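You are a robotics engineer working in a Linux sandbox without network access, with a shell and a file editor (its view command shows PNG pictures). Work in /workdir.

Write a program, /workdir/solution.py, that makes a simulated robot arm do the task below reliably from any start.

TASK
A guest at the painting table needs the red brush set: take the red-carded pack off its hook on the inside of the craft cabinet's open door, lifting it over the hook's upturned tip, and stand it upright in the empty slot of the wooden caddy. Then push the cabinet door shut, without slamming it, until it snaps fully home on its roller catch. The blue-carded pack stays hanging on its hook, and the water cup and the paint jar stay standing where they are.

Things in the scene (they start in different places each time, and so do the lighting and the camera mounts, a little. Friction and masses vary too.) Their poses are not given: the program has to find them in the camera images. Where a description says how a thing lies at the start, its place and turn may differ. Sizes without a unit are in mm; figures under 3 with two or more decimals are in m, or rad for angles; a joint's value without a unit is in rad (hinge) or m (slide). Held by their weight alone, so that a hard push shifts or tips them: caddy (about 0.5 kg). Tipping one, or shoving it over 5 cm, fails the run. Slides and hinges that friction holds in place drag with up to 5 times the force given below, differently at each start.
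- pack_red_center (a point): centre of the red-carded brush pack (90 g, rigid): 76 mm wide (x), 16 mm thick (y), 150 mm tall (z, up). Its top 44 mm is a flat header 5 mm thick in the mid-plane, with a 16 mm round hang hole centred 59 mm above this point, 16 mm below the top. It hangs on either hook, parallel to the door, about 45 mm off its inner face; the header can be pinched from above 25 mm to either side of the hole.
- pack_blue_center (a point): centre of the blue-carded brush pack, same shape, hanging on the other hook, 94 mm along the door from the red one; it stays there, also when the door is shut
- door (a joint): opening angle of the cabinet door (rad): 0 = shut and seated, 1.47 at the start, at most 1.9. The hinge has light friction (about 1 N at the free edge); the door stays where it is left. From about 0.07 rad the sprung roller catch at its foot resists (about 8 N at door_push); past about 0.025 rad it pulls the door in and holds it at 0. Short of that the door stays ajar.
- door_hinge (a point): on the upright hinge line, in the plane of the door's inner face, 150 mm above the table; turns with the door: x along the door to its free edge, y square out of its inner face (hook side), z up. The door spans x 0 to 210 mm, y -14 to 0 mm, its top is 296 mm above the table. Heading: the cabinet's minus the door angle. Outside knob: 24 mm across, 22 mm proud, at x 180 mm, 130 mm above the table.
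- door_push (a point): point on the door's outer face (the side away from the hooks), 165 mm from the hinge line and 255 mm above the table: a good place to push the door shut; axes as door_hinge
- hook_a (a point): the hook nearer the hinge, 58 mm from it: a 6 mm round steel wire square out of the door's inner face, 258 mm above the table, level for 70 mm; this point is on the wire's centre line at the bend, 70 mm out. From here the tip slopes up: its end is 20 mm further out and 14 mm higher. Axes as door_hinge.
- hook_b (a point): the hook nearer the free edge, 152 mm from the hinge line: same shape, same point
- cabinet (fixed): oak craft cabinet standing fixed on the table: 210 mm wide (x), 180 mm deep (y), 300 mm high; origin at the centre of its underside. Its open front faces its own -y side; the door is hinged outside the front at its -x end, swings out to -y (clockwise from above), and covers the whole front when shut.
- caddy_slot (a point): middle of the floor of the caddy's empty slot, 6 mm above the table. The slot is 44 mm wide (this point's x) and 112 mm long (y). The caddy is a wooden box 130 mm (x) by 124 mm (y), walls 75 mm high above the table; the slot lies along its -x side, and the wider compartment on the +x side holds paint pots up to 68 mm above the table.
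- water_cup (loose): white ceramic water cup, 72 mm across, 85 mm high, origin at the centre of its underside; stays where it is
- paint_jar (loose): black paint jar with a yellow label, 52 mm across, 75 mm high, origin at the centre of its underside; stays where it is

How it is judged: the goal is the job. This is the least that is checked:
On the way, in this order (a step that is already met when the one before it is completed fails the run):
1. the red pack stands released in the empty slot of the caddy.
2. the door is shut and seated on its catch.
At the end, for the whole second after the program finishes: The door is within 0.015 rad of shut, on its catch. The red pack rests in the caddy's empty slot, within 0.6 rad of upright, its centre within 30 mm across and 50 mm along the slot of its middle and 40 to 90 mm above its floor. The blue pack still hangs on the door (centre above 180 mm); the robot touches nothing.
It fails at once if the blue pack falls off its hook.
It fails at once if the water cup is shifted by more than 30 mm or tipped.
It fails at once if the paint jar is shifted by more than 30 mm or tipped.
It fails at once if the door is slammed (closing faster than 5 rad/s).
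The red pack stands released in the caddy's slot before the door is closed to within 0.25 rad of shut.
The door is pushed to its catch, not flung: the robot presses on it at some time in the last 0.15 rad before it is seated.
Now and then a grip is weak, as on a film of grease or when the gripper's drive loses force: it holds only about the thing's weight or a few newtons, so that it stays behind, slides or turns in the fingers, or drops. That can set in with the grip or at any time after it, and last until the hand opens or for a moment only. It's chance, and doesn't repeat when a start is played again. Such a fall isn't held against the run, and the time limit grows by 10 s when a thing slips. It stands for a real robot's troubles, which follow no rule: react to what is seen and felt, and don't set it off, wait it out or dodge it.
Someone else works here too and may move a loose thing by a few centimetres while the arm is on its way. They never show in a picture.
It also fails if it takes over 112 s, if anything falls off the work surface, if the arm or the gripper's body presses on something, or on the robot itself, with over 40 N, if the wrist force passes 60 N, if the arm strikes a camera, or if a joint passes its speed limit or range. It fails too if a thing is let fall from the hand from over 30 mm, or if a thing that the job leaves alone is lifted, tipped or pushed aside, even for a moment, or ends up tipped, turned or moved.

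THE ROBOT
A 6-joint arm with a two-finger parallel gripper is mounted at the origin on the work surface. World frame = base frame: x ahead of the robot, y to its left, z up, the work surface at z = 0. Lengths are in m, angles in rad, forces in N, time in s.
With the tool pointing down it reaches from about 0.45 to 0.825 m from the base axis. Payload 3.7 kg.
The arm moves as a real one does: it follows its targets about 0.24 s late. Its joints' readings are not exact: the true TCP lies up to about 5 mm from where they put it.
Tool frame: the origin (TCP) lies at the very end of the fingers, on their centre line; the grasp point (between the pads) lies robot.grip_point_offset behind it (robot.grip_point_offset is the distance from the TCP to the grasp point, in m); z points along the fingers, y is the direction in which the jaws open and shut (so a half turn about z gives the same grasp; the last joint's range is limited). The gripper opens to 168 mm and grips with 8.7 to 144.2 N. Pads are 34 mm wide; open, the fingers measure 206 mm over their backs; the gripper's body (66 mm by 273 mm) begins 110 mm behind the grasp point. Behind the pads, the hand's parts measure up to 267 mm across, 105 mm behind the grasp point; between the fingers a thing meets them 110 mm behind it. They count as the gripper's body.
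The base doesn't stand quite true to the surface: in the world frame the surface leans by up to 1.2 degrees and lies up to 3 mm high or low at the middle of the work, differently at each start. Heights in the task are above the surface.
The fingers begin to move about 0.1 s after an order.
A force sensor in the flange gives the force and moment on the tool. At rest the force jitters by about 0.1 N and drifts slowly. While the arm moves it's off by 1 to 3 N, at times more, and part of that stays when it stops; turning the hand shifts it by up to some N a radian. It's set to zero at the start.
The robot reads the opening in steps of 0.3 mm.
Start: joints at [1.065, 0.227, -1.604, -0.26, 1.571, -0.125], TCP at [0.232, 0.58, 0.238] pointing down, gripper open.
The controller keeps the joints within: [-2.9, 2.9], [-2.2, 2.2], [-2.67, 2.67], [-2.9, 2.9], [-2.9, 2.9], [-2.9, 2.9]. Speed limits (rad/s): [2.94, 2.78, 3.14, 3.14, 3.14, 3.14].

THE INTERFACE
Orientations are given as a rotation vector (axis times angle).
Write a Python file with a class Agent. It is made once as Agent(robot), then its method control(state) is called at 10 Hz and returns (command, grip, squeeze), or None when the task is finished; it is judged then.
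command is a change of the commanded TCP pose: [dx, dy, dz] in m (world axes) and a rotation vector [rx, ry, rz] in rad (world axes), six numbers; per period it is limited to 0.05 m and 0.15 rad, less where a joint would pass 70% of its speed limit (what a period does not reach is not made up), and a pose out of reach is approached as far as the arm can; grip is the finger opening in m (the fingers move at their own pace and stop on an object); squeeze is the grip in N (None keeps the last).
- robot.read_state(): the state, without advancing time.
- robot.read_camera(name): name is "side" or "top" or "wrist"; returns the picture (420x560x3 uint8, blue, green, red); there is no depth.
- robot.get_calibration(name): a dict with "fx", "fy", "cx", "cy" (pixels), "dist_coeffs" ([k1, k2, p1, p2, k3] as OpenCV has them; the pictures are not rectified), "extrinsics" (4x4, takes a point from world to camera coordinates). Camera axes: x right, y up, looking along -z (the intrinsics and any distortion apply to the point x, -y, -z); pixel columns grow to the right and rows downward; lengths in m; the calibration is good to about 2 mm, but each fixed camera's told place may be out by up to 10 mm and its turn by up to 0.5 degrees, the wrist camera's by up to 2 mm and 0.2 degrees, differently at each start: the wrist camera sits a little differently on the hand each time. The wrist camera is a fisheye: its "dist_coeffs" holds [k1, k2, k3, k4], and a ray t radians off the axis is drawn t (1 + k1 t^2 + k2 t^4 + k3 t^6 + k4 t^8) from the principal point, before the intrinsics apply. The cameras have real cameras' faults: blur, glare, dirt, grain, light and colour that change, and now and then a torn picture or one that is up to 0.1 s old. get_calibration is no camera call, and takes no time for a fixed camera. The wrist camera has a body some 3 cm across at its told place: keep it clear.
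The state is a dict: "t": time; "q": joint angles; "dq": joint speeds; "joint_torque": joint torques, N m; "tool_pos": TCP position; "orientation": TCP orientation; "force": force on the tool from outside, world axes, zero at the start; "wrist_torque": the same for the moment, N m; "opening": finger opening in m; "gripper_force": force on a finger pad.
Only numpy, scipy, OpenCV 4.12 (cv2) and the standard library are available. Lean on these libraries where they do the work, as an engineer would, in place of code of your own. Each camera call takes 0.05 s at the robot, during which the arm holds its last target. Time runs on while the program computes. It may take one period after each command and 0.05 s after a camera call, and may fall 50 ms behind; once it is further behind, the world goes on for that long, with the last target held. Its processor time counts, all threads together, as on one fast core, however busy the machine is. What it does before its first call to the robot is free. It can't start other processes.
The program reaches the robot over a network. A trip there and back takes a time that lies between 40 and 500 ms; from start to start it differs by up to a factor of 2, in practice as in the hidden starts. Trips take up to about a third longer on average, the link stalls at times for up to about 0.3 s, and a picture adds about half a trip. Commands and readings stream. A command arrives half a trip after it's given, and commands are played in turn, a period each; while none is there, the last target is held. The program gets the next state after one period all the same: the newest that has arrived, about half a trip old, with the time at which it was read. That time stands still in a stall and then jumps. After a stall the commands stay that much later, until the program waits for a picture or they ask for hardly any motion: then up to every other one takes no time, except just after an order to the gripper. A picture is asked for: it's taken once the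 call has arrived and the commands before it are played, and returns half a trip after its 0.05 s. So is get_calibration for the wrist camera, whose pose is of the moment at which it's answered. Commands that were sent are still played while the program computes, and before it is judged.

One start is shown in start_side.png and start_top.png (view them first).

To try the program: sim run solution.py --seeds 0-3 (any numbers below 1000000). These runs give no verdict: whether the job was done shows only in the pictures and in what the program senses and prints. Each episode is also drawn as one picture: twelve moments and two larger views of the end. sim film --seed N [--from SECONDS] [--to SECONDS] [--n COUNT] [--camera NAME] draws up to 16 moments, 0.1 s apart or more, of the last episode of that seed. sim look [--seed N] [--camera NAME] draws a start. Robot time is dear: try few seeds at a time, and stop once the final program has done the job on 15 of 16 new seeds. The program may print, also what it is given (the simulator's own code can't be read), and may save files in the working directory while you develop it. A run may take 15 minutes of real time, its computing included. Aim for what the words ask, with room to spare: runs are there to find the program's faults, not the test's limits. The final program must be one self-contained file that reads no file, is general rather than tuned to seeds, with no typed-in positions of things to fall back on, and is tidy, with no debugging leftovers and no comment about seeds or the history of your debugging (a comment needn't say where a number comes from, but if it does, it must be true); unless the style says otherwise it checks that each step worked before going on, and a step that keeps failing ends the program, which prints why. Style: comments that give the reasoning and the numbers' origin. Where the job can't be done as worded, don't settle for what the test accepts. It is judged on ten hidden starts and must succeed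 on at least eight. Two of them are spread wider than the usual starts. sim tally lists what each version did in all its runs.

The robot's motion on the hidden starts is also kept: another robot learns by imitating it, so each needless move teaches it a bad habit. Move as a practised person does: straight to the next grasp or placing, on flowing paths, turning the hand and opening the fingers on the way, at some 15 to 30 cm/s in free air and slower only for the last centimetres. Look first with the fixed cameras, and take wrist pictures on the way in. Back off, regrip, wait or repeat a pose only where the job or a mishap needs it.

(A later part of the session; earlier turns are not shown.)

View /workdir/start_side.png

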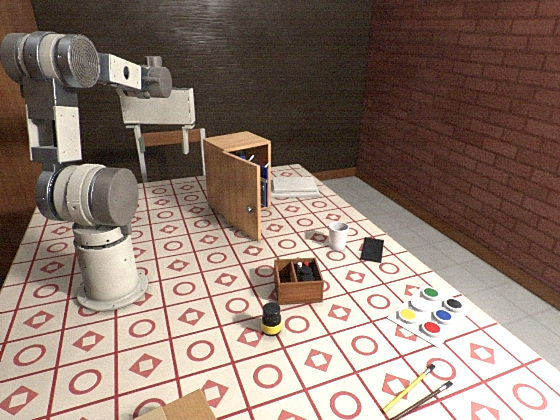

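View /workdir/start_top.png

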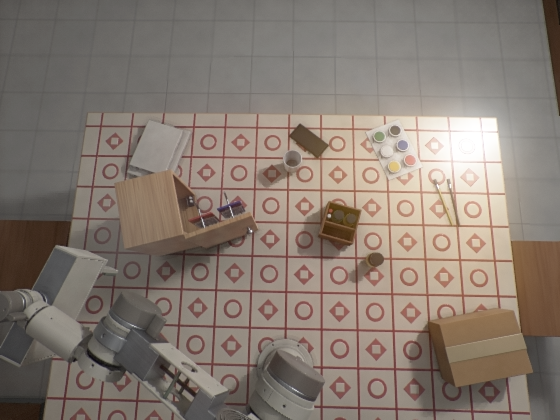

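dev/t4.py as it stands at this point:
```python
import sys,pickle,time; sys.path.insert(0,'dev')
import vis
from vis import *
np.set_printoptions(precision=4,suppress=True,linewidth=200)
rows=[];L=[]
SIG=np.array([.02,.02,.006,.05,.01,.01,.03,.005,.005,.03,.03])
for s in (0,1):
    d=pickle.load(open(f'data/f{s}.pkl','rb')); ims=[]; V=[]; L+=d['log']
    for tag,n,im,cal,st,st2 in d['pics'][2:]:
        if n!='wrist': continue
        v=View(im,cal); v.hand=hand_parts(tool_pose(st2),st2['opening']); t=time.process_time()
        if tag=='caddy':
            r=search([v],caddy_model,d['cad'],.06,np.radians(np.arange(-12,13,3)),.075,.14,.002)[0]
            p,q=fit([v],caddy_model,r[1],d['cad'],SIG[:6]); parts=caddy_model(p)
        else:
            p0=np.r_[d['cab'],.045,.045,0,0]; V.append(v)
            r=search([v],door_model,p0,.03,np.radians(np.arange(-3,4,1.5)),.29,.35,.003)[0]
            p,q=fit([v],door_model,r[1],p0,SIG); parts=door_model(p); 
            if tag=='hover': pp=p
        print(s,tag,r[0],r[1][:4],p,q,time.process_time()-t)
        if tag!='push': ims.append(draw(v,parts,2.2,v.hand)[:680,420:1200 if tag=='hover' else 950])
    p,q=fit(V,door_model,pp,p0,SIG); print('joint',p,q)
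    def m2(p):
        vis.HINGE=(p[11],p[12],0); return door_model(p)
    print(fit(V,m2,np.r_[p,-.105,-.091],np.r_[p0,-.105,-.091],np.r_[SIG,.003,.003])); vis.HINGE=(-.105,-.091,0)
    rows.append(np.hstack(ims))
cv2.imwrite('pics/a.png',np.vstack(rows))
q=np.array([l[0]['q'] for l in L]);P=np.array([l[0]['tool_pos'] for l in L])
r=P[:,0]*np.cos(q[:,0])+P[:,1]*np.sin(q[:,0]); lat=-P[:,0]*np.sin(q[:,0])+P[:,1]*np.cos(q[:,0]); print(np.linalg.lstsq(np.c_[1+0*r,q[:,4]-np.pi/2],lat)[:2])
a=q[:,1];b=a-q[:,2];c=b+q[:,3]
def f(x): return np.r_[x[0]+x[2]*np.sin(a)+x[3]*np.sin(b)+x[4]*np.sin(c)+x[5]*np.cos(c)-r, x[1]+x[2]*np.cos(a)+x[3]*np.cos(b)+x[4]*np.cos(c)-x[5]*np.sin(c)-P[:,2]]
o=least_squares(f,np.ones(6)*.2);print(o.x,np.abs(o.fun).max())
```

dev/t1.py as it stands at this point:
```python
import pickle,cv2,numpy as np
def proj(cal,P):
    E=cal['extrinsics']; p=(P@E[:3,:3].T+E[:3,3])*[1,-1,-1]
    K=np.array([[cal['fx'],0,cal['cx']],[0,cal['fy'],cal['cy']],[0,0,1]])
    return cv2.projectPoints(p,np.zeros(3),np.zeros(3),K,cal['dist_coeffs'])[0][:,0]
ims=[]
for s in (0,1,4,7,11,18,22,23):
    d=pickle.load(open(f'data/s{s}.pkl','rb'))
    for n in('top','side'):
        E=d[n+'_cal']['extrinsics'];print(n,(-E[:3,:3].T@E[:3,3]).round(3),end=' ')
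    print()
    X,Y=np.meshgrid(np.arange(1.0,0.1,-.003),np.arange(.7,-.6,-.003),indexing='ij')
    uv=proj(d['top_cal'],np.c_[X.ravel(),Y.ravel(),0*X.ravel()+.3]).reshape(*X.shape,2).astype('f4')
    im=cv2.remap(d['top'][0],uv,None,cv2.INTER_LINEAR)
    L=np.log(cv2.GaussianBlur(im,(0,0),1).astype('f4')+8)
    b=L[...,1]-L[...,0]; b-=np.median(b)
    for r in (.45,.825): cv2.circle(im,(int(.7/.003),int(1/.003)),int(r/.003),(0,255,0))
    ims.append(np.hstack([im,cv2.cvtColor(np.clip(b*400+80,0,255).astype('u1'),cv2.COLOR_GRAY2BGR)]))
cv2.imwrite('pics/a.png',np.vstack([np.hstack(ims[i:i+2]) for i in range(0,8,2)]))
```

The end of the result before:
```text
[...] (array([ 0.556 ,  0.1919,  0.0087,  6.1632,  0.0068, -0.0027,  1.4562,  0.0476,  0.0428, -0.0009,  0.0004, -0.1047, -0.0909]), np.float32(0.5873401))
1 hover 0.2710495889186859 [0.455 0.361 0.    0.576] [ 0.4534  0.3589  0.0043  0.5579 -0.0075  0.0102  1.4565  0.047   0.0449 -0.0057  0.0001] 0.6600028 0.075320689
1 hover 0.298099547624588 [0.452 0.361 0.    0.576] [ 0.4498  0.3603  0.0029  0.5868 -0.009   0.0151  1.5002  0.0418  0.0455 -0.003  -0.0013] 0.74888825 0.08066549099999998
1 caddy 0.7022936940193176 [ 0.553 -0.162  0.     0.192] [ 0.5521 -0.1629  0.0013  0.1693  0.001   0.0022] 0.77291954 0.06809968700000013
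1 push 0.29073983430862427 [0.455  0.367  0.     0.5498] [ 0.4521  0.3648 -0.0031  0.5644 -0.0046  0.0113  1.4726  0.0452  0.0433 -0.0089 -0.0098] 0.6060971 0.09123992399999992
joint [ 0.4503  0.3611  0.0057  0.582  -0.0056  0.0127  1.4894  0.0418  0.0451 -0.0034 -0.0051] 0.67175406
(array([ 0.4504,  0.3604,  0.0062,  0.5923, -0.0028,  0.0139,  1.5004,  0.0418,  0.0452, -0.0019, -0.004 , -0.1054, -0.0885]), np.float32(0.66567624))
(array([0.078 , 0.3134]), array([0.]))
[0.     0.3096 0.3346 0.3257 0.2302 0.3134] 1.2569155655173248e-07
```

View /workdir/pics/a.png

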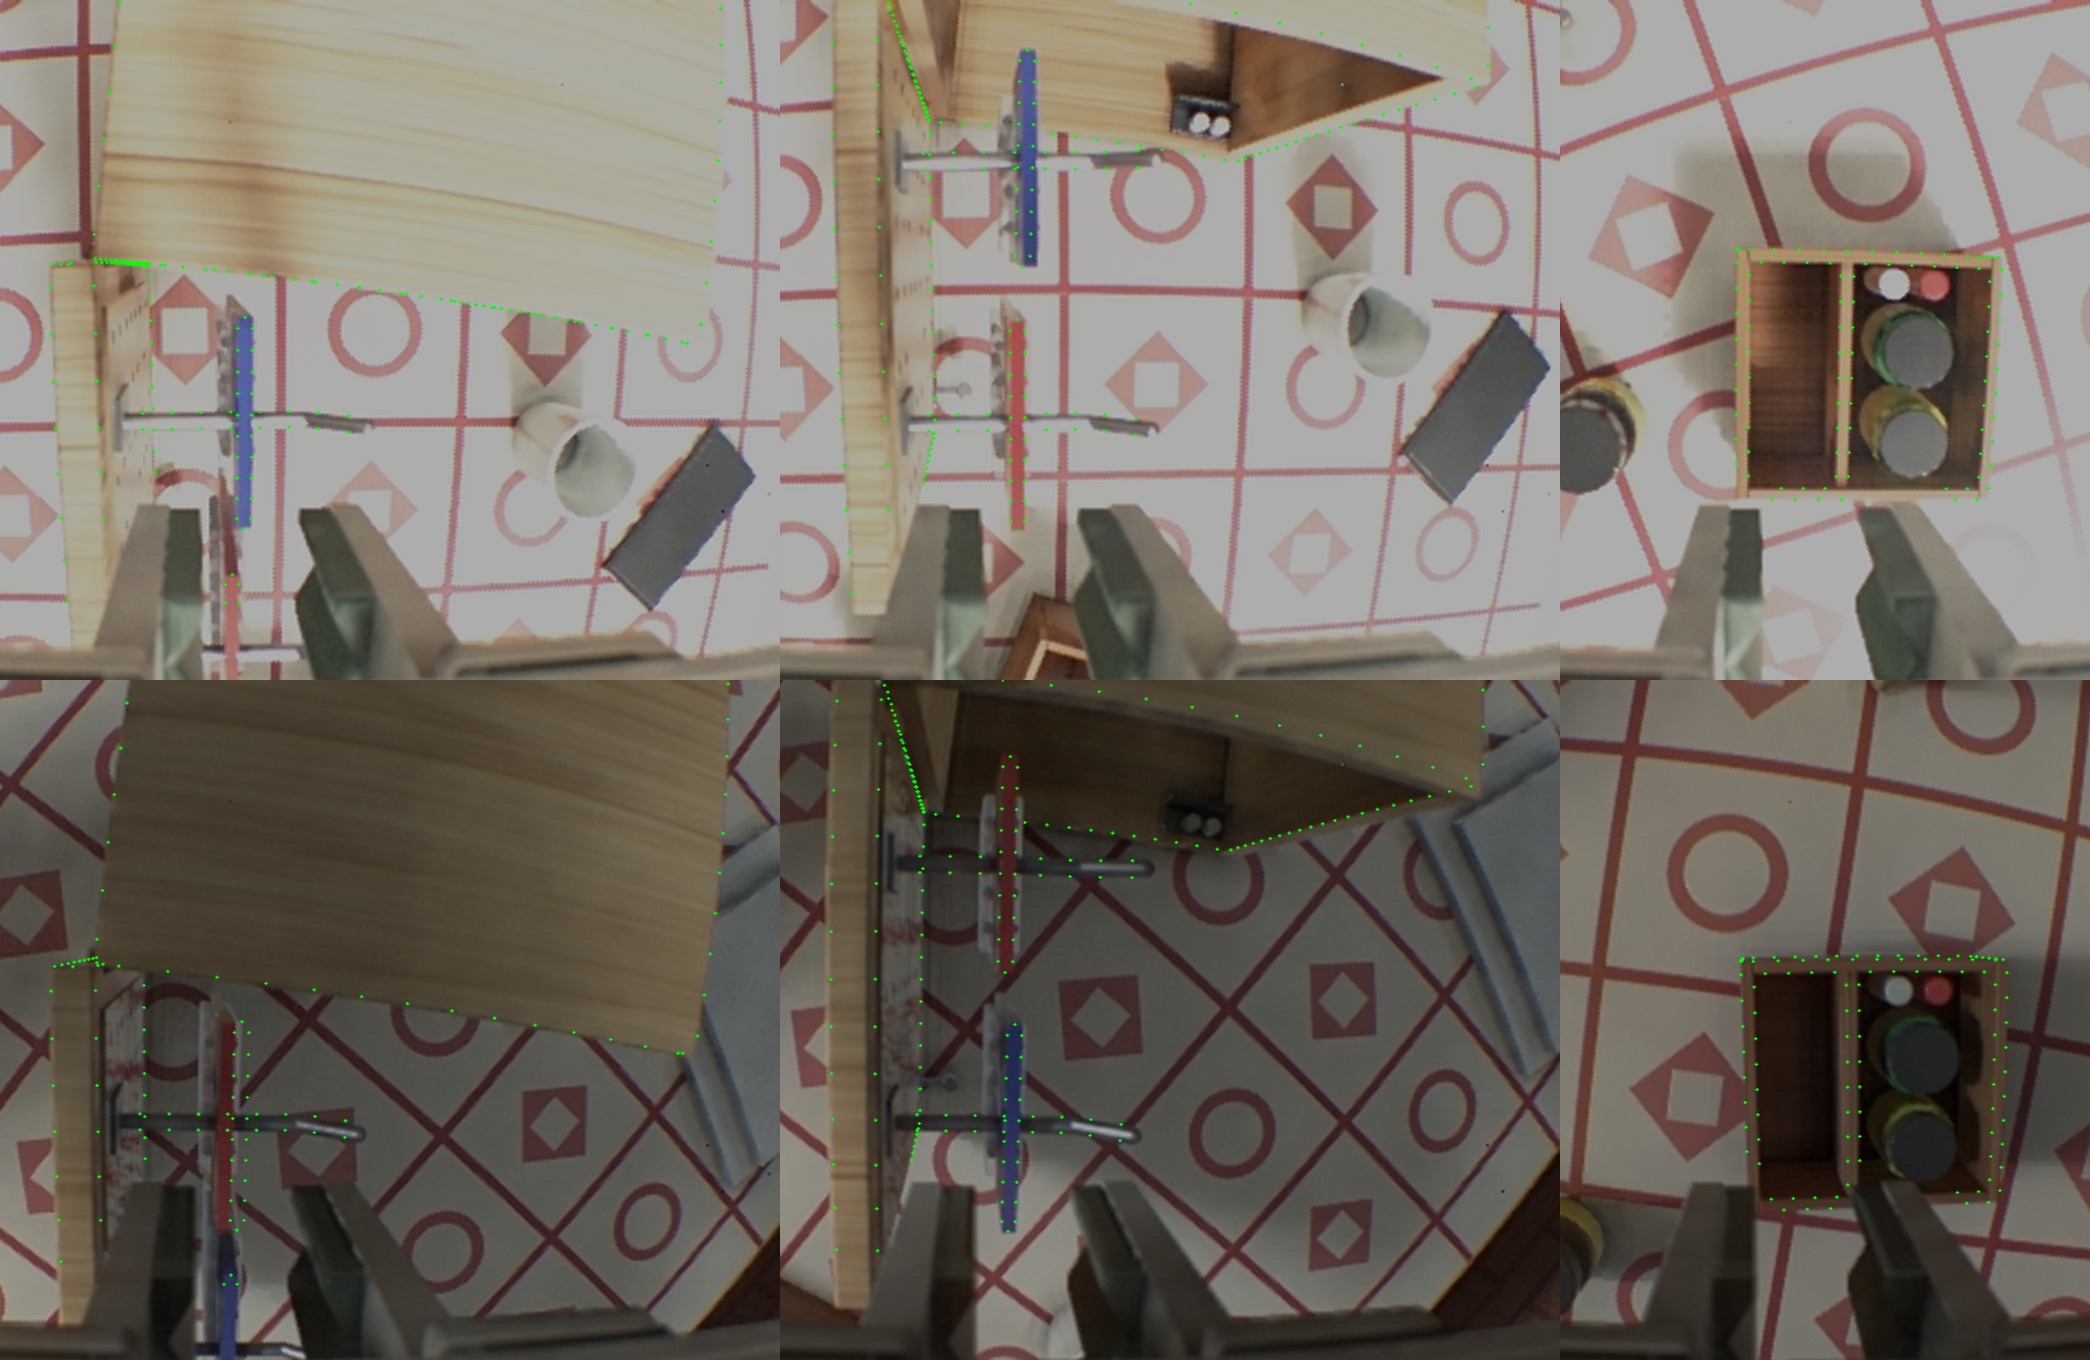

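```bash
cd /workdir; cat > dev/p1_vision.py <<'E'
"""Move the red brush pack from its door hook to the caddy, then push the door shut.

Everything is found by fitting box models, built from the task's dimensions, to
edges in the pictures: roughly with the fixed cameras, then finely with the
wrist camera just before each contact, where the arm's own errors cancel.
Box sizes are written in mm as in the task; all else is in m, rad, N and s.
"""
import itertools

import cv2
import numpy as np
from scipy.ndimage import gaussian_filter1d, uniform_filter1d
from scipy.spatial.transform import Rotation, Slerp

cv2.setNumThreads(1)  # All threads' time is charged, so more of them gain nothing.


# ------------------------------------------------------------------ geometry

def frame(xyz=(0, 0, 0), yaw=0.0, lean=(0, 0)):
    """4x4 pose: turned by yaw about z, then leant by a rotation vector's x and y."""
    T = np.eye(4)
    T[:3, :3] = (cv2.Rodrigues(np.array([*lean, 0.0]))[0]
                 @ cv2.Rodrigues(np.array([0.0, 0.0, yaw]))[0])
    T[:3, 3] = xyz
    return T


def apply(T, points):
    return np.asarray(points, float) @ T[:3, :3].T + T[:3, 3]


class Box:
    """Axis-aligned box, given by its x, y and z ranges in mm."""

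    def __init__(self, x, y, z):
        self.lo, self.hi = np.array([x, y, z], float).T / 1000
        self.corners = np.array(list(itertools.product(x, y, z))) / 1000

    def edges(self):
        """Each edge's two ends and the outward normals of its two faces."""
        for i, axis in itertools.product(range(8), range(3)):
            if not i & (4 >> axis):
                start = self.corners[i]
                normals = np.delete(np.diag(np.where(start == self.hi, 1.0, -1.0)), axis, 0)
                yield start, self.corners[i | (4 >> axis)], normals

    def rim(self):
        """The top edges, as plain lines: the mouth of a hollow."""
        return [(a, b, 0 * n) for a, b, n in self.edges() if a[2] == self.hi[2]]

    def hides(self, points, eye):
        """Slab test of the sight lines; shrunk a little so as not to hide its own edges."""
        ray = eye - points
        ray[np.abs(ray) < 1e-9] = 1e-9
        a, b = (self.lo + 2e-4 - points) / ray, (self.hi - 2e-4 - points) / ray
        enter, leave = np.minimum(a, b).max(1), np.maximum(a, b).min(1)
        return (enter < leave) & (leave > 0) & (enter < 1)

    def distance(self, points):
        """Distance from the surface, negative inside."""
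        out = np.maximum(self.lo - points, points - self.hi)
        return np.linalg.norm(np.maximum(out, 0), axis=-1) + np.minimum(out.max(-1), 0)


class Part:
    """A rigid thing: boxes that block the view, and edges cut into short steps.

    tint weighs log blue, green and red so that the thing scores above its surroundings.
    """

    def __init__(self, boxes, edges=(), spacing=0.012, tint=(0, 0, 0)):
        self.boxes = boxes
        points, steps, normals = [], [], []
        for a, b, faces in edges:
            n = max(1, round(np.linalg.norm(b - a) / spacing))
            points += [a + (b - a) * (i + 0.5) / n for i in range(n)]
            steps += [(b - a) / n] * n
            normals += [faces] * n
        self.points, self.steps = np.reshape(points, (-1, 3)), np.reshape(steps, (-1, 3))
        self.normals = np.reshape(normals, (-1, 2, 3))
        self.tints = np.tile(tint, (len(points), 1))


# Log colour ratios ignore shadows. Green over blue also ignores the cloth's red and white.
WOODEN, RED, BLUE = (-1, 1, 0), (0, -0.6, 0.6), (0.6, 0, -0.6)

CABINET_BOX = Box((-105, 105), (-90, 90), (0, 300))
DOOR_BOX = Box((0, 210), (-14, 0), (4, 296))  # Door frame: on the hinge line, at table height.
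HINGE = (-0.105, -0.091, 0)  # The cabinet's front corner, with a 1 mm gap seen in pictures.
DOOR_START = 1.47
HOOK_X, HOOK_Z = (0.058, 0.152), 0.258
HOOK_BEND, HOOK_SLOPE = 0.070, 14 / 20
HOLE_PLAY = 0.005  # A 16 mm hole on a 6 mm wire.
PACK_Z = HOOK_Z - HOLE_PLAY - 0.059  # Centre of a hanging pack.
PACK_OUT = 0.045
HEADER_BOX = Box((-38, 38), (-2.5, 2.5), (31, 75))
BLISTER_BOX = Box((-38, 38), (-8, 8), (-75, 31))
CADDY_BOX = Box((-65, 65), (-62, 62), (0, 75))
SLOT_BOX = Box((-59, -15), (-56, 56), (6, 75))  # 112 mm inside 124 mm: walls are 6 mm thick.
POTS_BOX = Box((-9, 59), (-56, 56), (6, 75))
SLOT = (-0.037, 0, 0.006)

CABINET = Part([CABINET_BOX], CABINET_BOX.edges(), tint=WOODEN)
DOOR = Part([DOOR_BOX], DOOR_BOX.edges(), tint=WOODEN)
CADDY = Part([CADDY_BOX], [*CADDY_BOX.edges(), *SLOT_BOX.rim(), *POTS_BOX.rim()], tint=WOODEN)
RED_PACK, BLUE_PACK = (Part([HEADER_BOX, BLISTER_BOX], HEADER_BOX.edges(), 0.008, tint)
                       for tint in (RED, BLUE))
# From above a hook shows as the two flanks of its wire.
HOOK = Part([], [(np.array([x, *a]), np.array([x, *b]), np.zeros((2, 3)))
                 for x in (-0.003, 0.003)
                 for a, b in (((0.006, 0), (HOOK_BEND, 0)), ((HOOK_BEND, 0), (0.09, 0.014)))], 0.008)


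# A model turns parameters into posed parts. All begin x, y, z, heading, lean x, lean y.

def cabinet_model(p):
    """Further parameter: the door's angle."""
    T = frame(p[:3], p[3], p[4:6])
    return [(CABINET, T), (DOOR, T @ frame(HINGE, -p[6]))]


def door_frame(p, angle=None):
    return cabinet_model(p if angle is None else [*p[:6], angle])[1][1]


def stocked_model(packs):
    """The cabinet with these packs on its hooks. Further parameters: how far out each hangs."""
    def model(p):
        parts = cabinet_model(p)
        door = parts[1][1]
        for pack, x, out in zip(packs, HOOK_X, p[7:9]):
            parts.append((HOOK, door @ frame((x, 0, HOOK_Z))))
            if pack:
                parts.append((pack, door @ frame((x, out, PACK_Z))))
        return parts
    return model


def caddy_model(p):
    return [(CADDY, frame(p[:3], p[3], p[4:6]))]


def edge_points(parts):
    return np.vstack([apply(T, part.points) for part, T in parts])


def edge_steps(parts):
    return np.vstack([part.steps @ T[:3, :3].T for part, T in parts])


def unhidden(points, eye, parts):
    seen = np.ones(len(points), bool)
    for part, T in parts:
        back = np.linalg.inv(T)
        for box in part.boxes:
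            seen &= ~box.hides(apply(back, points), apply(back, eye))
    return seen


# -------------------------------------------------------------------- vision

def camera_pose(calibration):
    """Camera to world, in OpenCV's camera axes."""
    return np.linalg.inv(calibration["extrinsics"]) @ np.diag([1.0, -1, -1, 1])


class View:
    """A picture, the camera that took it, and the parts known to be in its way."""

    def __init__(self, image, calibration, pose, screens=()):
        c = calibration
        self.K = np.array([[c["fx"], 0, c["cx"]], [0, c["fy"], c["cy"]], [0, 0, 1]])
        self.dist = np.asarray(c["dist_coeffs"], float)
        self.pose, self.eye, self.screens = pose, pose[:3, 3], list(screens)
        # The offset keeps grain in the dark from swamping the logarithm.
        self.log = np.log(cv2.GaussianBlur(image.astype(np.float32), (0, 0), 0.7) + 12)

    def project(self, points):
        p = (np.asarray(points) - self.eye) @ self.pose[:3, :3]
        p[..., 2] = np.maximum(p[..., 2], 0.01)
        lens = cv2.fisheye if len(self.dist) == 4 else cv2
        uv = lens.projectPoints(p.reshape(-1, 1, 3), np.zeros(3), np.zeros(3), self.K, self.dist)[0]
        return uv.reshape(p.shape[:-1] + (2,))

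    def sees(self, points, parts=()):
        uv = self.project(points)
        framed = ((uv > 4) & (uv < np.array(self.log.shape[1::-1]) - 5)).all(1)
        return framed & unhidden(points, self.eye, [*parts, *self.screens])

    def sample(self, uv):
        return cv2.remap(self.log, uv.astype(np.float32), None, cv2.INTER_LINEAR,
                         borderMode=cv2.BORDER_REPLICATE)


def gradients(image):
    return [cv2.Sobel(image, cv2.CV_32F, *order, scale=1 / 8) for order in ((1, 0), (0, 1))]


class Plan:
    """A view redrawn on a level plane, where moving a thing merely shifts its picture."""

    def __init__(self, view, centre, half_size, z, cell):
        self.eye, self.z, self.cell = view.eye, z, cell
        # The mapping is smooth: project a sparse grid and interpolate it.
        n = np.ceil(half_size / cell / 4).astype(int)
        x, y = np.meshgrid(*[c + 4 * cell * np.arange(-k, k + 1) for c, k in zip(centre, n)])
        grid = np.dstack([x, y, np.full(x.shape, z)])
        seen = view.sees(grid.reshape(-1, 3)).reshape(x.shape)
        dense = cv2.warpAffine(np.dstack([view.project(grid), seen]).astype(np.float32),
                               8 * np.eye(2, 3), tuple(16 * n + 1))
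        self.colour = cv2.GaussianBlur(view.sample(dense[..., :2]), (0, 0), 1.2)[::2, ::2]
        self.seen = dense[::2, ::2, 2]
        # Directions count, not contrast, which glare takes away. Two channels point
        # into wood; two hold any edge's direction as a doubled angle, without polarity.
        dx, dy = gradients(self.colour)
        wx, wy = dx @ np.float32(WOODEN), dy @ np.float32(WOODEN)
        w = np.sqrt(wx ** 2 + wy ** 2 + 0.02 ** 2)
        xx, yy, xy = (dx * dx).mean(2), (dy * dy).mean(2), (dx * dy).mean(2)
        e = xx + yy + 0.03 ** 2
        self.field = np.dstack([wx / w, wy / w, (xx - yy) / e, 2 * xy / e]) * self.seen[..., None]

    def match(self, parts, origin, radius, outline_only):
        """How well (up to 1) the wooden parts agree with the picture at each shift."""
        n = int(radius / self.cell)

        def pixels(P):  # In sixteenths, for OpenCV's sub-pixel drawing.
            flat = self.eye + (P - self.eye) * (self.z - self.eye[2]) / (P[:, 2:] - self.eye[2])
            return np.int32(16 * ((flat[:, :2] - origin[:2]) / self.cell + n))

        mask = np.zeros((2 * n + 1, 2 * n + 1), np.uint8)
        for part, T in parts:
            hull = cv2.convexHull(pixels(apply(T, part.boxes[0].corners)))
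            cv2.fillConvexPoly(mask, hull, 255, cv2.LINE_8, 4)
        outline = np.dstack(gradients(mask))
        outline /= np.linalg.norm(outline, axis=2).sum()
        if outline_only:
            return cv2.matchTemplate(self.field[..., :2], outline, cv2.TM_CCORR)
        points, steps = edge_points(parts), edge_steps(parts)
        seen = unhidden(points, self.eye, parts)
        a, b = pixels((points - steps / 2)[seen]), pixels((points + steps / 2)[seen])
        lines = np.zeros_like(outline)
        for start, end, angle in zip(a.tolist(), b.tolist(), 2 * np.arctan2(*(b - a).T[::-1])):
            cv2.line(lines, start, end, (-np.cos(angle), -np.sin(angle)), 1, cv2.LINE_8, 4)
        lines /= np.linalg.norm(lines, axis=2).sum()
        return cv2.matchTemplate(self.field, np.dstack([outline, lines]), cv2.TM_CCORR) / 2


def search(views, model, guess, reach, degrees, cell, outline_only=False):
    """Try the model at every shift within reach and every turn; (score, parameters), best first."""
    height = model(guess)[0][0].boxes[0].hi[2]
    radius = 0.14 + 0.8 * height  # Holds the thing and its sides as seen aslant.
    plans = [Plan(v, guess, np.add(reach, (radius, radius)), guess[2] + height, cell) for v in views]
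    slack = np.ones((2 * int(0.02 / cell) + 1,) * 2)  # Two cameras may disagree by some 20 mm.
    found = []
    for turn in np.radians(degrees):
        p = np.array(guess, float)
        p[3] += turn
        first, *others = [plan.match(model(p), p, radius, outline_only) for plan in plans]
        score = (first + sum(cv2.dilate(m, slack) for m in others)) / len(plans)
        _, best, _, at = cv2.minMaxLoc(score)
        p[:2] += (np.array(at) - (np.array(score.shape[::-1]) - 1) / 2) * cell
        found.append((best, p))
    return sorted(found, key=lambda f: -f[0])


def edge_candidates(view, parts, nudged, offsets):
    """Scan across each visible model edge.

    Returns how edge-like (0 to 1) each offset is, each edge's weight, and the
    pixels by which it moves across itself in each of the nudged copies of the model.
    """
    points, steps = edge_points(parts), edge_steps(parts)
    uv = view.project(points)
    along = 2 * (view.project(points + steps / 2) - uv)
    length = np.linalg.norm(along, axis=1)
    use = view.sees(points, parts) & (length > 1.5)
    if not use.any():
        return np.zeros((0, len(offsets))), np.zeros(0), np.zeros((0, len(nudged)))
    points, uv, along, length = points[use], uv[use], along[use], length[use]
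    faces = np.vstack([part.normals @ T[:3, :3].T for part, T in parts])[use]
    tints = np.vstack([part.tints for part, _ in parts])[use]
    across = along[:, ::-1] * (1, -1) / length[:, None]
    inward = ((view.project(points + 1e-3 * faces.sum(1)) - uv) * across).sum(1) < 0
    across[inward] *= -1
    line = uv[:, None] + offsets[:, None] * across[:, None]
    # Averaging along the edge blurs away the lines that only cross it.
    colour = np.mean([view.sample(line + f * along[:, None]) for f in np.linspace(-0.4, 0.4, 5)], 0)
    slope = np.gradient(colour, offsets[1] - offsets[0], axis=1)
    strength = np.sqrt((slope ** 2).mean(2))
    peak = (strength >= np.roll(strength, 1, 1)) & (strength > np.roll(strength, -1, 1))
    likeness = peak * strength ** 1.5 / (strength ** 1.5 + 0.035 ** 1.5)
    # On the outline (one face seen, one not) the thing's own tint must fall away outwards.
    outline = np.einsum("nfk,nk->nf", faces, view.eye - points).prod(1) < 0
    fall = -gaussian_filter1d(np.einsum("nok,nk->no", slope, tints), 2, axis=1)
    likeness *= np.where(outline[:, None], np.clip(0.2 + fall / 0.03, 0.1, 1), 0.6)
    motion = ((view.project(nudged[:, use]) - uv) * across).sum(2).T
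    return likeness, np.minimum(length / 8, 1), motion


def fit(views, model, guess, sigma):
    """Fit the model's edges to the pictures; sigma is how far out each guess may be.

    Rims and boards show several parallel edges, and a single descent can settle on
    the wrong one, so many starts descend at once (expectation-maximisation on the
    linearised model, from blurred to sharp). Returns the parameters and the support:
    the mean edge-likeness under the model, from 0 to 1.
    """
    guess, sigma = np.array(guess, float), np.array(sigma, float)
    rng = np.random.default_rng(0)
    best = np.zeros(len(guess))  # Departure from the guess, in sigmas.
    for spread, count, blurs in ((1.0, 60, (4, 2, 1)), (0.3, 20, (2, 1, 0.7))):
        p = guess + best * sigma
        nudged = np.array([edge_points(model(p + d)) for d in np.diag(0.01 * sigma)])
        offsets = np.arange(-40 * spread, 40 * spread, 0.5)
        scans = [edge_candidates(v, model(p), nudged, offsets) for v in views]
        likeness, weight, motion = (np.concatenate(s) for s in zip(*scans))
        if len(weight) < 8:
            return guess, 0.0
        J, rows = motion / 0.01, np.arange(len(weight))

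        def bins(U):
            return rows, np.clip(np.rint(2 * (U @ J.T - offsets[0])), 0, len(offsets) - 1).astype(int)

        def ranked(U, density):
            score = np.log(density + 0.15)[bins(U)] @ weight - 0.5 * ((U + best) ** 2).sum(1)
            return U[np.argsort(-score)]

        U = spread * rng.standard_normal((50 * count, len(p)))
        U[0] = 0
        for blur in blurs:
            kernel = np.exp(-0.5 * ((offsets[:, None] - offsets) / blur) ** 2)
            kernel[kernel < 1e-4] = 0
            density = likeness @ kernel
            target = (likeness * offsets) @ kernel / (density + 1e-9)
            U = ranked(U, density)[:count]
            for _ in range(5):
                at = bins(U)
                w = weight * density[at] / (density[at] + 0.15) / blur ** 2
                normal = (J.T * w[:, None]) @ J + np.eye(len(p))
                U = np.linalg.solve(normal, ((w * target[at]) @ J - best)[..., None])[..., 0]
        step = ranked(U, density)[0]
        best = best + step
    return guess + best * sigma, float(np.average(np.minimum(density[bins(step)], 1), weights=weight))


# How far out the fixed cameras may leave x, y, z, heading and lean (10 mm and 0.5 degrees
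# of camera error at 1 m; a surface that leans by up to 1.2 degrees).
ROUGH = np.array([0.009, 0.009, 0.005, 0.025, 0.009, 0.009])
# The search covers the half of the surface that lies ahead of the base, as far as the arm reaches.
AHEAD, AHEAD_REACH = (0.55, 0, 0, 0, 0, 0), (0.35, 0.7)


def find_cabinet(top, side):
    """Score and parameters. With its door open, its outline alone gives its heading."""
    _, p = search([top], cabinet_model, [*AHEAD, DOOR_START], AHEAD_REACH,
                  range(-180, 180, 10), 0.012, True)[0]
    score, p = search([top, side], cabinet_model, p, 0.06, range(-15, 16, 3), 0.005)[0]
    # Height and lean are held: from this far they can't be told from camera error.
    return score, fit([top], cabinet_model, p, [0.006, 0.006, 0.002, 0.03, 0.002, 0.002, 0.05])[0]


def find_caddy(views, guess=AHEAD, reach=AHEAD_REACH):
    """Score and parameters. The outline is nearly square; the divider tells the quarter turn."""
    _, p = search(views, caddy_model, guess, reach, range(-40, 50, 10), 0.007, True)[0]
    _, p = search(views, caddy_model, p, 0.03, range(-12, 13, 3), 0.003)[0]
    return search(views, caddy_model, p, 0.03, (0, 90, 180, -90), 0.003)[0]


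def card_tint(view, door, x, tint):
    """How strongly a card of this tint shows on the hook at x, and how far out it hangs."""
    outs = np.arange(0.01, 0.085, 0.001)
    strip = [[(x + dx, out, PACK_Z + HEADER_BOX.hi[2]) for dx in np.linspace(-0.028, 0.028, 15)]
             for out in outs]
    level = np.median(view.sample(view.project(apply(door, strip))) @ tint, axis=1)
    level = uniform_filter1d(level, 5) - np.median(level)
    return level.max(), outs[level.argmax()]

E
cat > dev/util.py <<'E'
import sys,pickle,time,glob; sys.path[:0]=['/workdir/dev','/workdir']
import os
if os.path.exists('/workdir/solution.py'): from solution import *
else: from p1_vision import *
np.set_printoptions(precision=4,suppress=True,linewidth=220)
def tp(st):
    T=np.eye(4);T[:3,:3]=Rotation.from_rotvec(st['orientation']).as_matrix();T[:3,3]=st['tool_pos']; return T
def hp(T, opening):
    g = 500 * opening
    return [(Part([Box((-21, 21), (g - 1, g + 22), (-120, 3)), Box((-21, 21), (-g - 22, -g + 1), (-120, 3)), Box((-200, 36), (-300, 300), (-210, -110))]), T)]
def mk(im,cal,st=None,pose=None):
    v=View(im,cal,camera_pose(cal) if pose is None else pose,hp(tp(st),st['opening']) if st else ()); v.image=im; return v
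def draw(view, parts, k=2):
    im = cv2.resize(view.image, None, fx=k, fy=k, interpolation=cv2.INTER_CUBIC)
    P = edge_points(parts); P = P[view.sees(P,parts)]
    for u in (view.project(P) if len(P) else []):
        cv2.circle(im, tuple(np.int32(((u + .5) * k - .5) * 16).tolist()), 16, (0, 255, 0), -1, cv2.LINE_AA, 4)
    return im
def sheet(ims,n,f='pics/a.png'):
    ims=list(ims)+[0*ims[0]]*(-len(ims)%n)
    cv2.imwrite(f,np.vstack([np.hstack(ims[i:i+n]) for i in range(0,len(ims),n)]))
E
cat > dev/t4.py <<'E'
from util import *
for s in range(24):
    d=pickle.load(open(f'data/s{s}.pkl','rb')); t=time.process_time()
    top,side=[mk(d[n][0],d[n+'_cal']) for n in('top','side')]
    sc,cab=find_cabinet(top,side); ps=fit([side],cabinet_model,cab,[.012,.012,.01,.03,.01,.01,.05])[0]; top.screens=side.screens=cabinet_model(cab)
    s2,cad=find_caddy([top,side]); D=door_frame(cab)
    print(s,round(sc,2),cab[[0,1,3,6]],ps[[3,6]],round(s2,2),cad[[0,1,3]],np.array([card_tint(top,D,x,c)[0] for c in (BLUE,RED) for x in HOOK_X]).round(2),round(time.process_time()-t,2))
rows=[]
for s in (0,1):
    d=pickle.load(open(f'data/f{s}.pkl','rb')); ims=[]; V=[]
    M=stocked_model((BLUE_PACK,RED_PACK)[::1-2*s])
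    for tag,n,im,cal,st,st2 in d['pics'][2:]:
        if n!='wrist': continue
        v=mk(im,cal,st2); 
        for k in range(3):
          t=time.process_time(); e=np.random.randn(6)*ROUGH*[1,1,0,.5,0,0]*.7*(k>0)
          if tag=='caddy':
            p,q=fit([v],caddy_model,d['cad']+e,ROUGH); parts=caddy_model(p)
          else:
            p0=np.r_[d['cab'],.045,.045]; p0[:6]+=e
            p,q=fit([v],M,p0,np.r_[ROUGH,.02,.004,.004]); parts=M(p); 
          print(s,tag,p,round(q,2),round(time.process_time()-t,2), apply(door_frame(p),[.1,.045,.26]) if tag!='caddy' else '')
        if tag!='push': ims.append(draw(v,parts,2.2)[:680,420:1200 if tag=='hover' else 950])
    rows.append(np.hstack(ims))
cv2.imwrite('pics/a.png',np.vstack(rows))
E
export OPENBLAS_NUM_THREADS=1; python3 dev/t4.py
```

View /workdir/pics/a.png

```text
0 0.53 [ 0.5569  0.1915 -0.1107  1.4675] [-0.1712  1.3297] 0.73 [ 0.546  -0.3    -0.3491] [0.09 0.02 0.04 0.11] 0.5
1 0.63 [0.4477 0.3677 0.5699 1.469 ] [0.5571 1.47  ] 0.63 [ 0.546  -0.15    0.1745] [0.05 0.22 0.27 0.05] 0.48
2 0.65 [ 0.5382  0.2877 -0.0207  1.4761] [-0.0411  1.4363] 0.75 [ 0.651  -0.255  -0.1222] [0.21 0.04 0.07 0.2 ] 0.48
3 0.59 [0.5714 0.2224 0.1851 1.4742] [0.1749 1.4792] 0.66 [ 0.605  -0.29   -0.3491] [0.19 0.05 0.04 0.22] 0.47
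4 0.66 [ 0.5843  0.2333 -0.0713  1.4644] [-0.1336  1.4002] 0.73 [ 0.55   -0.338   0.1222] [0.06 0.13 0.19 0.05] 0.47
5 0.55 [0.4976 0.2756 0.1825 1.4698] [0.1759 1.4611] 0.68 [ 0.488  -0.3     0.0524] [0.25 0.04 0.04 0.22] 0.47
6 0.58 [0.5035 0.2639 0.3055 1.4694] [0.3136 1.5056] 0.77 [ 0.487  -0.195   0.1047] [0.2  0.02 0.07 0.21] 0.47
7 0.6 [ 0.6462  0.248  -0.2952  1.4654] [-0.2941  1.5326] 0.67 [ 0.453  -0.147  -0.1745] [0.11 0.2  0.22 0.07] 0.47
8 0.63 [0.4759 0.3032 0.1752 1.4655] [0.1665 1.4532] 0.69 [ 0.603  -0.275   0.2793] [0.18 0.02 0.06 0.21] 0.47
9 0.6 [0.6079 0.2799 0.3739 1.4534] [0.3741 1.4738] 0.64 [ 0.497  -0.353  -0.1745] [0.28 0.03 0.03 0.32] 0.46
10 0.68 [0.5144 0.3646 0.1618 1.4659] [0.1619 1.4635] 0.67 [ 0.505  -0.343  -0.2269] [0.08 0.21 0.22 0.05] 0.48
11 0.59 [0.5063 0.3985 0.1833 1.4783] [0.1755 1.472 ] 0.63 [ 0.485  -0.318   0.3491] [0.09 0.2  0.16 0.05] 0.5
12 0.5 [0.4389 0.4439 0.49   1.4709] [0.4785 1.462 ] 0.74 [ 0.582  -0.174   0.1047] [0.06 0.21 0.32 0.03] 0.49
13 0.55 [ 0.6156  0.2264 -0.0308  1.4807] [-0.0156  1.4982] 0.56 [ 0.452  -0.301  -0.1745] [0.04 0.21 0.24 0.09] 0.48
14 0.56 [0.4962 0.2191 0.3568 1.4635] [0.3521 1.4789] 0.63 [ 0.596  -0.234  -0.0524] [0.04 0.23 0.25 0.06] 0.48
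15 0.58 [ 0.6573  0.2064 -0.5128  1.4662] [-0.5021  1.4793] 0.65 [ 0.467  -0.307  -0.1222] [0.06 0.2  0.21 0.03] 0.48
16 0.48 [0.4325 0.3931 0.5183 1.4463] [0.5193 1.4742] 0.73 [ 0.582  -0.139   0.2967] [0.07 0.26 0.29 0.05] 0.47
17 0.62 [0.6156 0.313  0.0488 1.4745] [0.0332 1.4446] 0.62 [ 0.484  -0.238  -0.2443] [0.07 0.23 0.25 0.05] 0.48
18 0.59 [0.6396 0.2949 0.0997 1.475 ] [0.0972 1.4886] 0.68 [ 0.519  -0.188  -0.2443] [0.05 0.25 0.27 0.07] 0.46
19 0.57 [ 0.6183  0.3284 -0.4958  1.4699] [-0.4921  1.4625] 0.65 [ 0.539  -0.304  -0.3491] [0.11 0.19 0.12 0.04] 0.45
20 0.69 [0.53   0.2362 0.0725 1.462 ] [0.074  1.4792] 0.62 [ 0.516 -0.206  0.   ] [0.22 0.01 0.04 0.23] 0.45
21 0.62 [ 0.6425  0.2822 -0.4058  1.4678] [-0.4029  1.4726] 0.69 [ 0.389  -0.259  -0.0524] [0.24 0.03 0.04 0.18] 0.44
22 0.63 [0.5438 0.1803 0.1219 1.4695] [0.1217 1.4734] 0.55 [ 0.379  -0.325  -0.1047] [0.02 0.21 0.22 0.05] 0.45
23 0.66 [0.6089 0.218  0.1081 1.4712] [0.1155 1.4757] 0.69 [ 0.623  -0.258  -0.3491] [0.03 0.19 0.27 0.05] 0.45
0 hover [ 0.5555  0.1903  0.0053  6.1624  0.0008 -0.0017  1.4563  0.0477  0.0433] 0.38 0.02 [0.4842 0.0121 0.265 ]
0 hover [ 0.5553  0.1914  0.0056  6.1632  0.0044 -0.0017  1.4564  0.0478  0.0436] 0.37 0.02 [0.4842 0.0122 0.2647]
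0 hover [ 0.5557  0.1906  0.0051  6.1613  0.0019 -0.0022  1.4573  0.048   0.0436] 0.37 0.02 [0.484  0.0121 0.2646]
0 hover [ 0.5527  0.1951  0.0076  6.2063  0.0023 -0.0011  1.4993  0.0477  0.0428] 0.4 0.03 [0.4852 0.0116 0.2671]
0 hover [ 0.5529  0.1952  0.0075  6.2064  0.0018 -0.0018  1.501   0.0476  0.0429] 0.41 0.03 [0.4851 0.0117 0.2671]
0 hover [ 0.5529  0.1959  0.0086  6.2045  0.0059 -0.0003  1.4998  0.0475  0.0429] 0.4 0.03 [0.4852 0.0116 0.2675]
0 caddy [ 0.5492 -0.3016 -0.0029 -0.3372  0.0029 -0.0045] 0.53 0.01 
0 caddy [ 0.549  -0.3018 -0.0025 -0.3384  0.0017 -0.0033] 0.52 0.01 
0 caddy [ 0.5489 -0.3015 -0.0024 -0.3366  0.0048 -0.0027] 0.52 0.01 
0 push [ 0.5551  0.1978  0.0114  6.1951  0.015  -0.0092  1.4841  0.0478  0.0427] 0.36 0.02 [0.485  0.0125 0.268 ]
0 push [ 0.5552  0.1978  0.0107  6.1948  0.0144 -0.0088  1.484   0.0482  0.0429] 0.37 0.02 [0.4851 0.0126 0.2675]
0 push [ 0.555   0.1976  0.0112  6.1959  0.0136 -0.0091  1.485   0.0481  0.0427] 0.38 0.02 [0.485  0.0125 0.268 ]
1 hover [0.4526 0.3612 0.0043 0.555  0.0033 0.015  1.46   0.0429 0.0458] 0.43 0.02 [0.5123 0.1768 0.2628]
1 hover [0.4516 0.3614 0.004  0.557  0.0038 0.0182 1.4588 0.0427 0.0452] 0.42 0.02 [0.5126 0.1771 0.2622]
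1 hover [0.4515 0.3618 0.0044 0.5583 0.0055 0.0184 1.4614 0.0426 0.0455] 0.44 0.02 [0.5127 0.177  0.2623]
1 hover [ 0.453   0.3601  0.0034  0.5571 -0.0053  0.0182  1.4705  0.0417  0.0454] 0.41 0.03 [0.5135 0.1771 0.2633]
1 hover [ 0.4529  0.3603  0.0032  0.557  -0.0048  0.0183  1.4703  0.0418  0.0455] 0.41 0.03 [0.5134 0.1771 0.263 ]
1 hover [ 0.4531  0.3602  0.0031  0.5567 -0.005   0.0182  1.4709  0.0418  0.0456] 0.41 0.03 [0.5134 0.1771 0.263 ]
1 caddy [ 0.5516 -0.1628  0.0016  0.1675  0.0007  0.0072] 0.47 0.01 
1 caddy [ 0.5518 -0.1629  0.0014  0.1666  0.0014  0.0056] 0.48 0.01 
1 caddy [ 0.5519 -0.1628  0.0015  0.1705  0.0036  0.0037] 0.49 0.01 
1 push [0.4515 0.3625 0.0066 0.5769 0.0029 0.007  1.4868 0.0436 0.0473] 0.45 0.02 [0.5118 0.1769 0.2657]
1 push [0.4513 0.3627 0.0069 0.5765 0.004  0.0077 1.4857 0.0437 0.0474] 0.45 0.02 [0.5118 0.1768 0.2657]
1 push [0.4513 0.3628 0.0073 0.576  0.0047 0.0077 1.4852 0.0438 0.0474] 0.44 0.02 [0.5118 0.1768 0.266 ]
```

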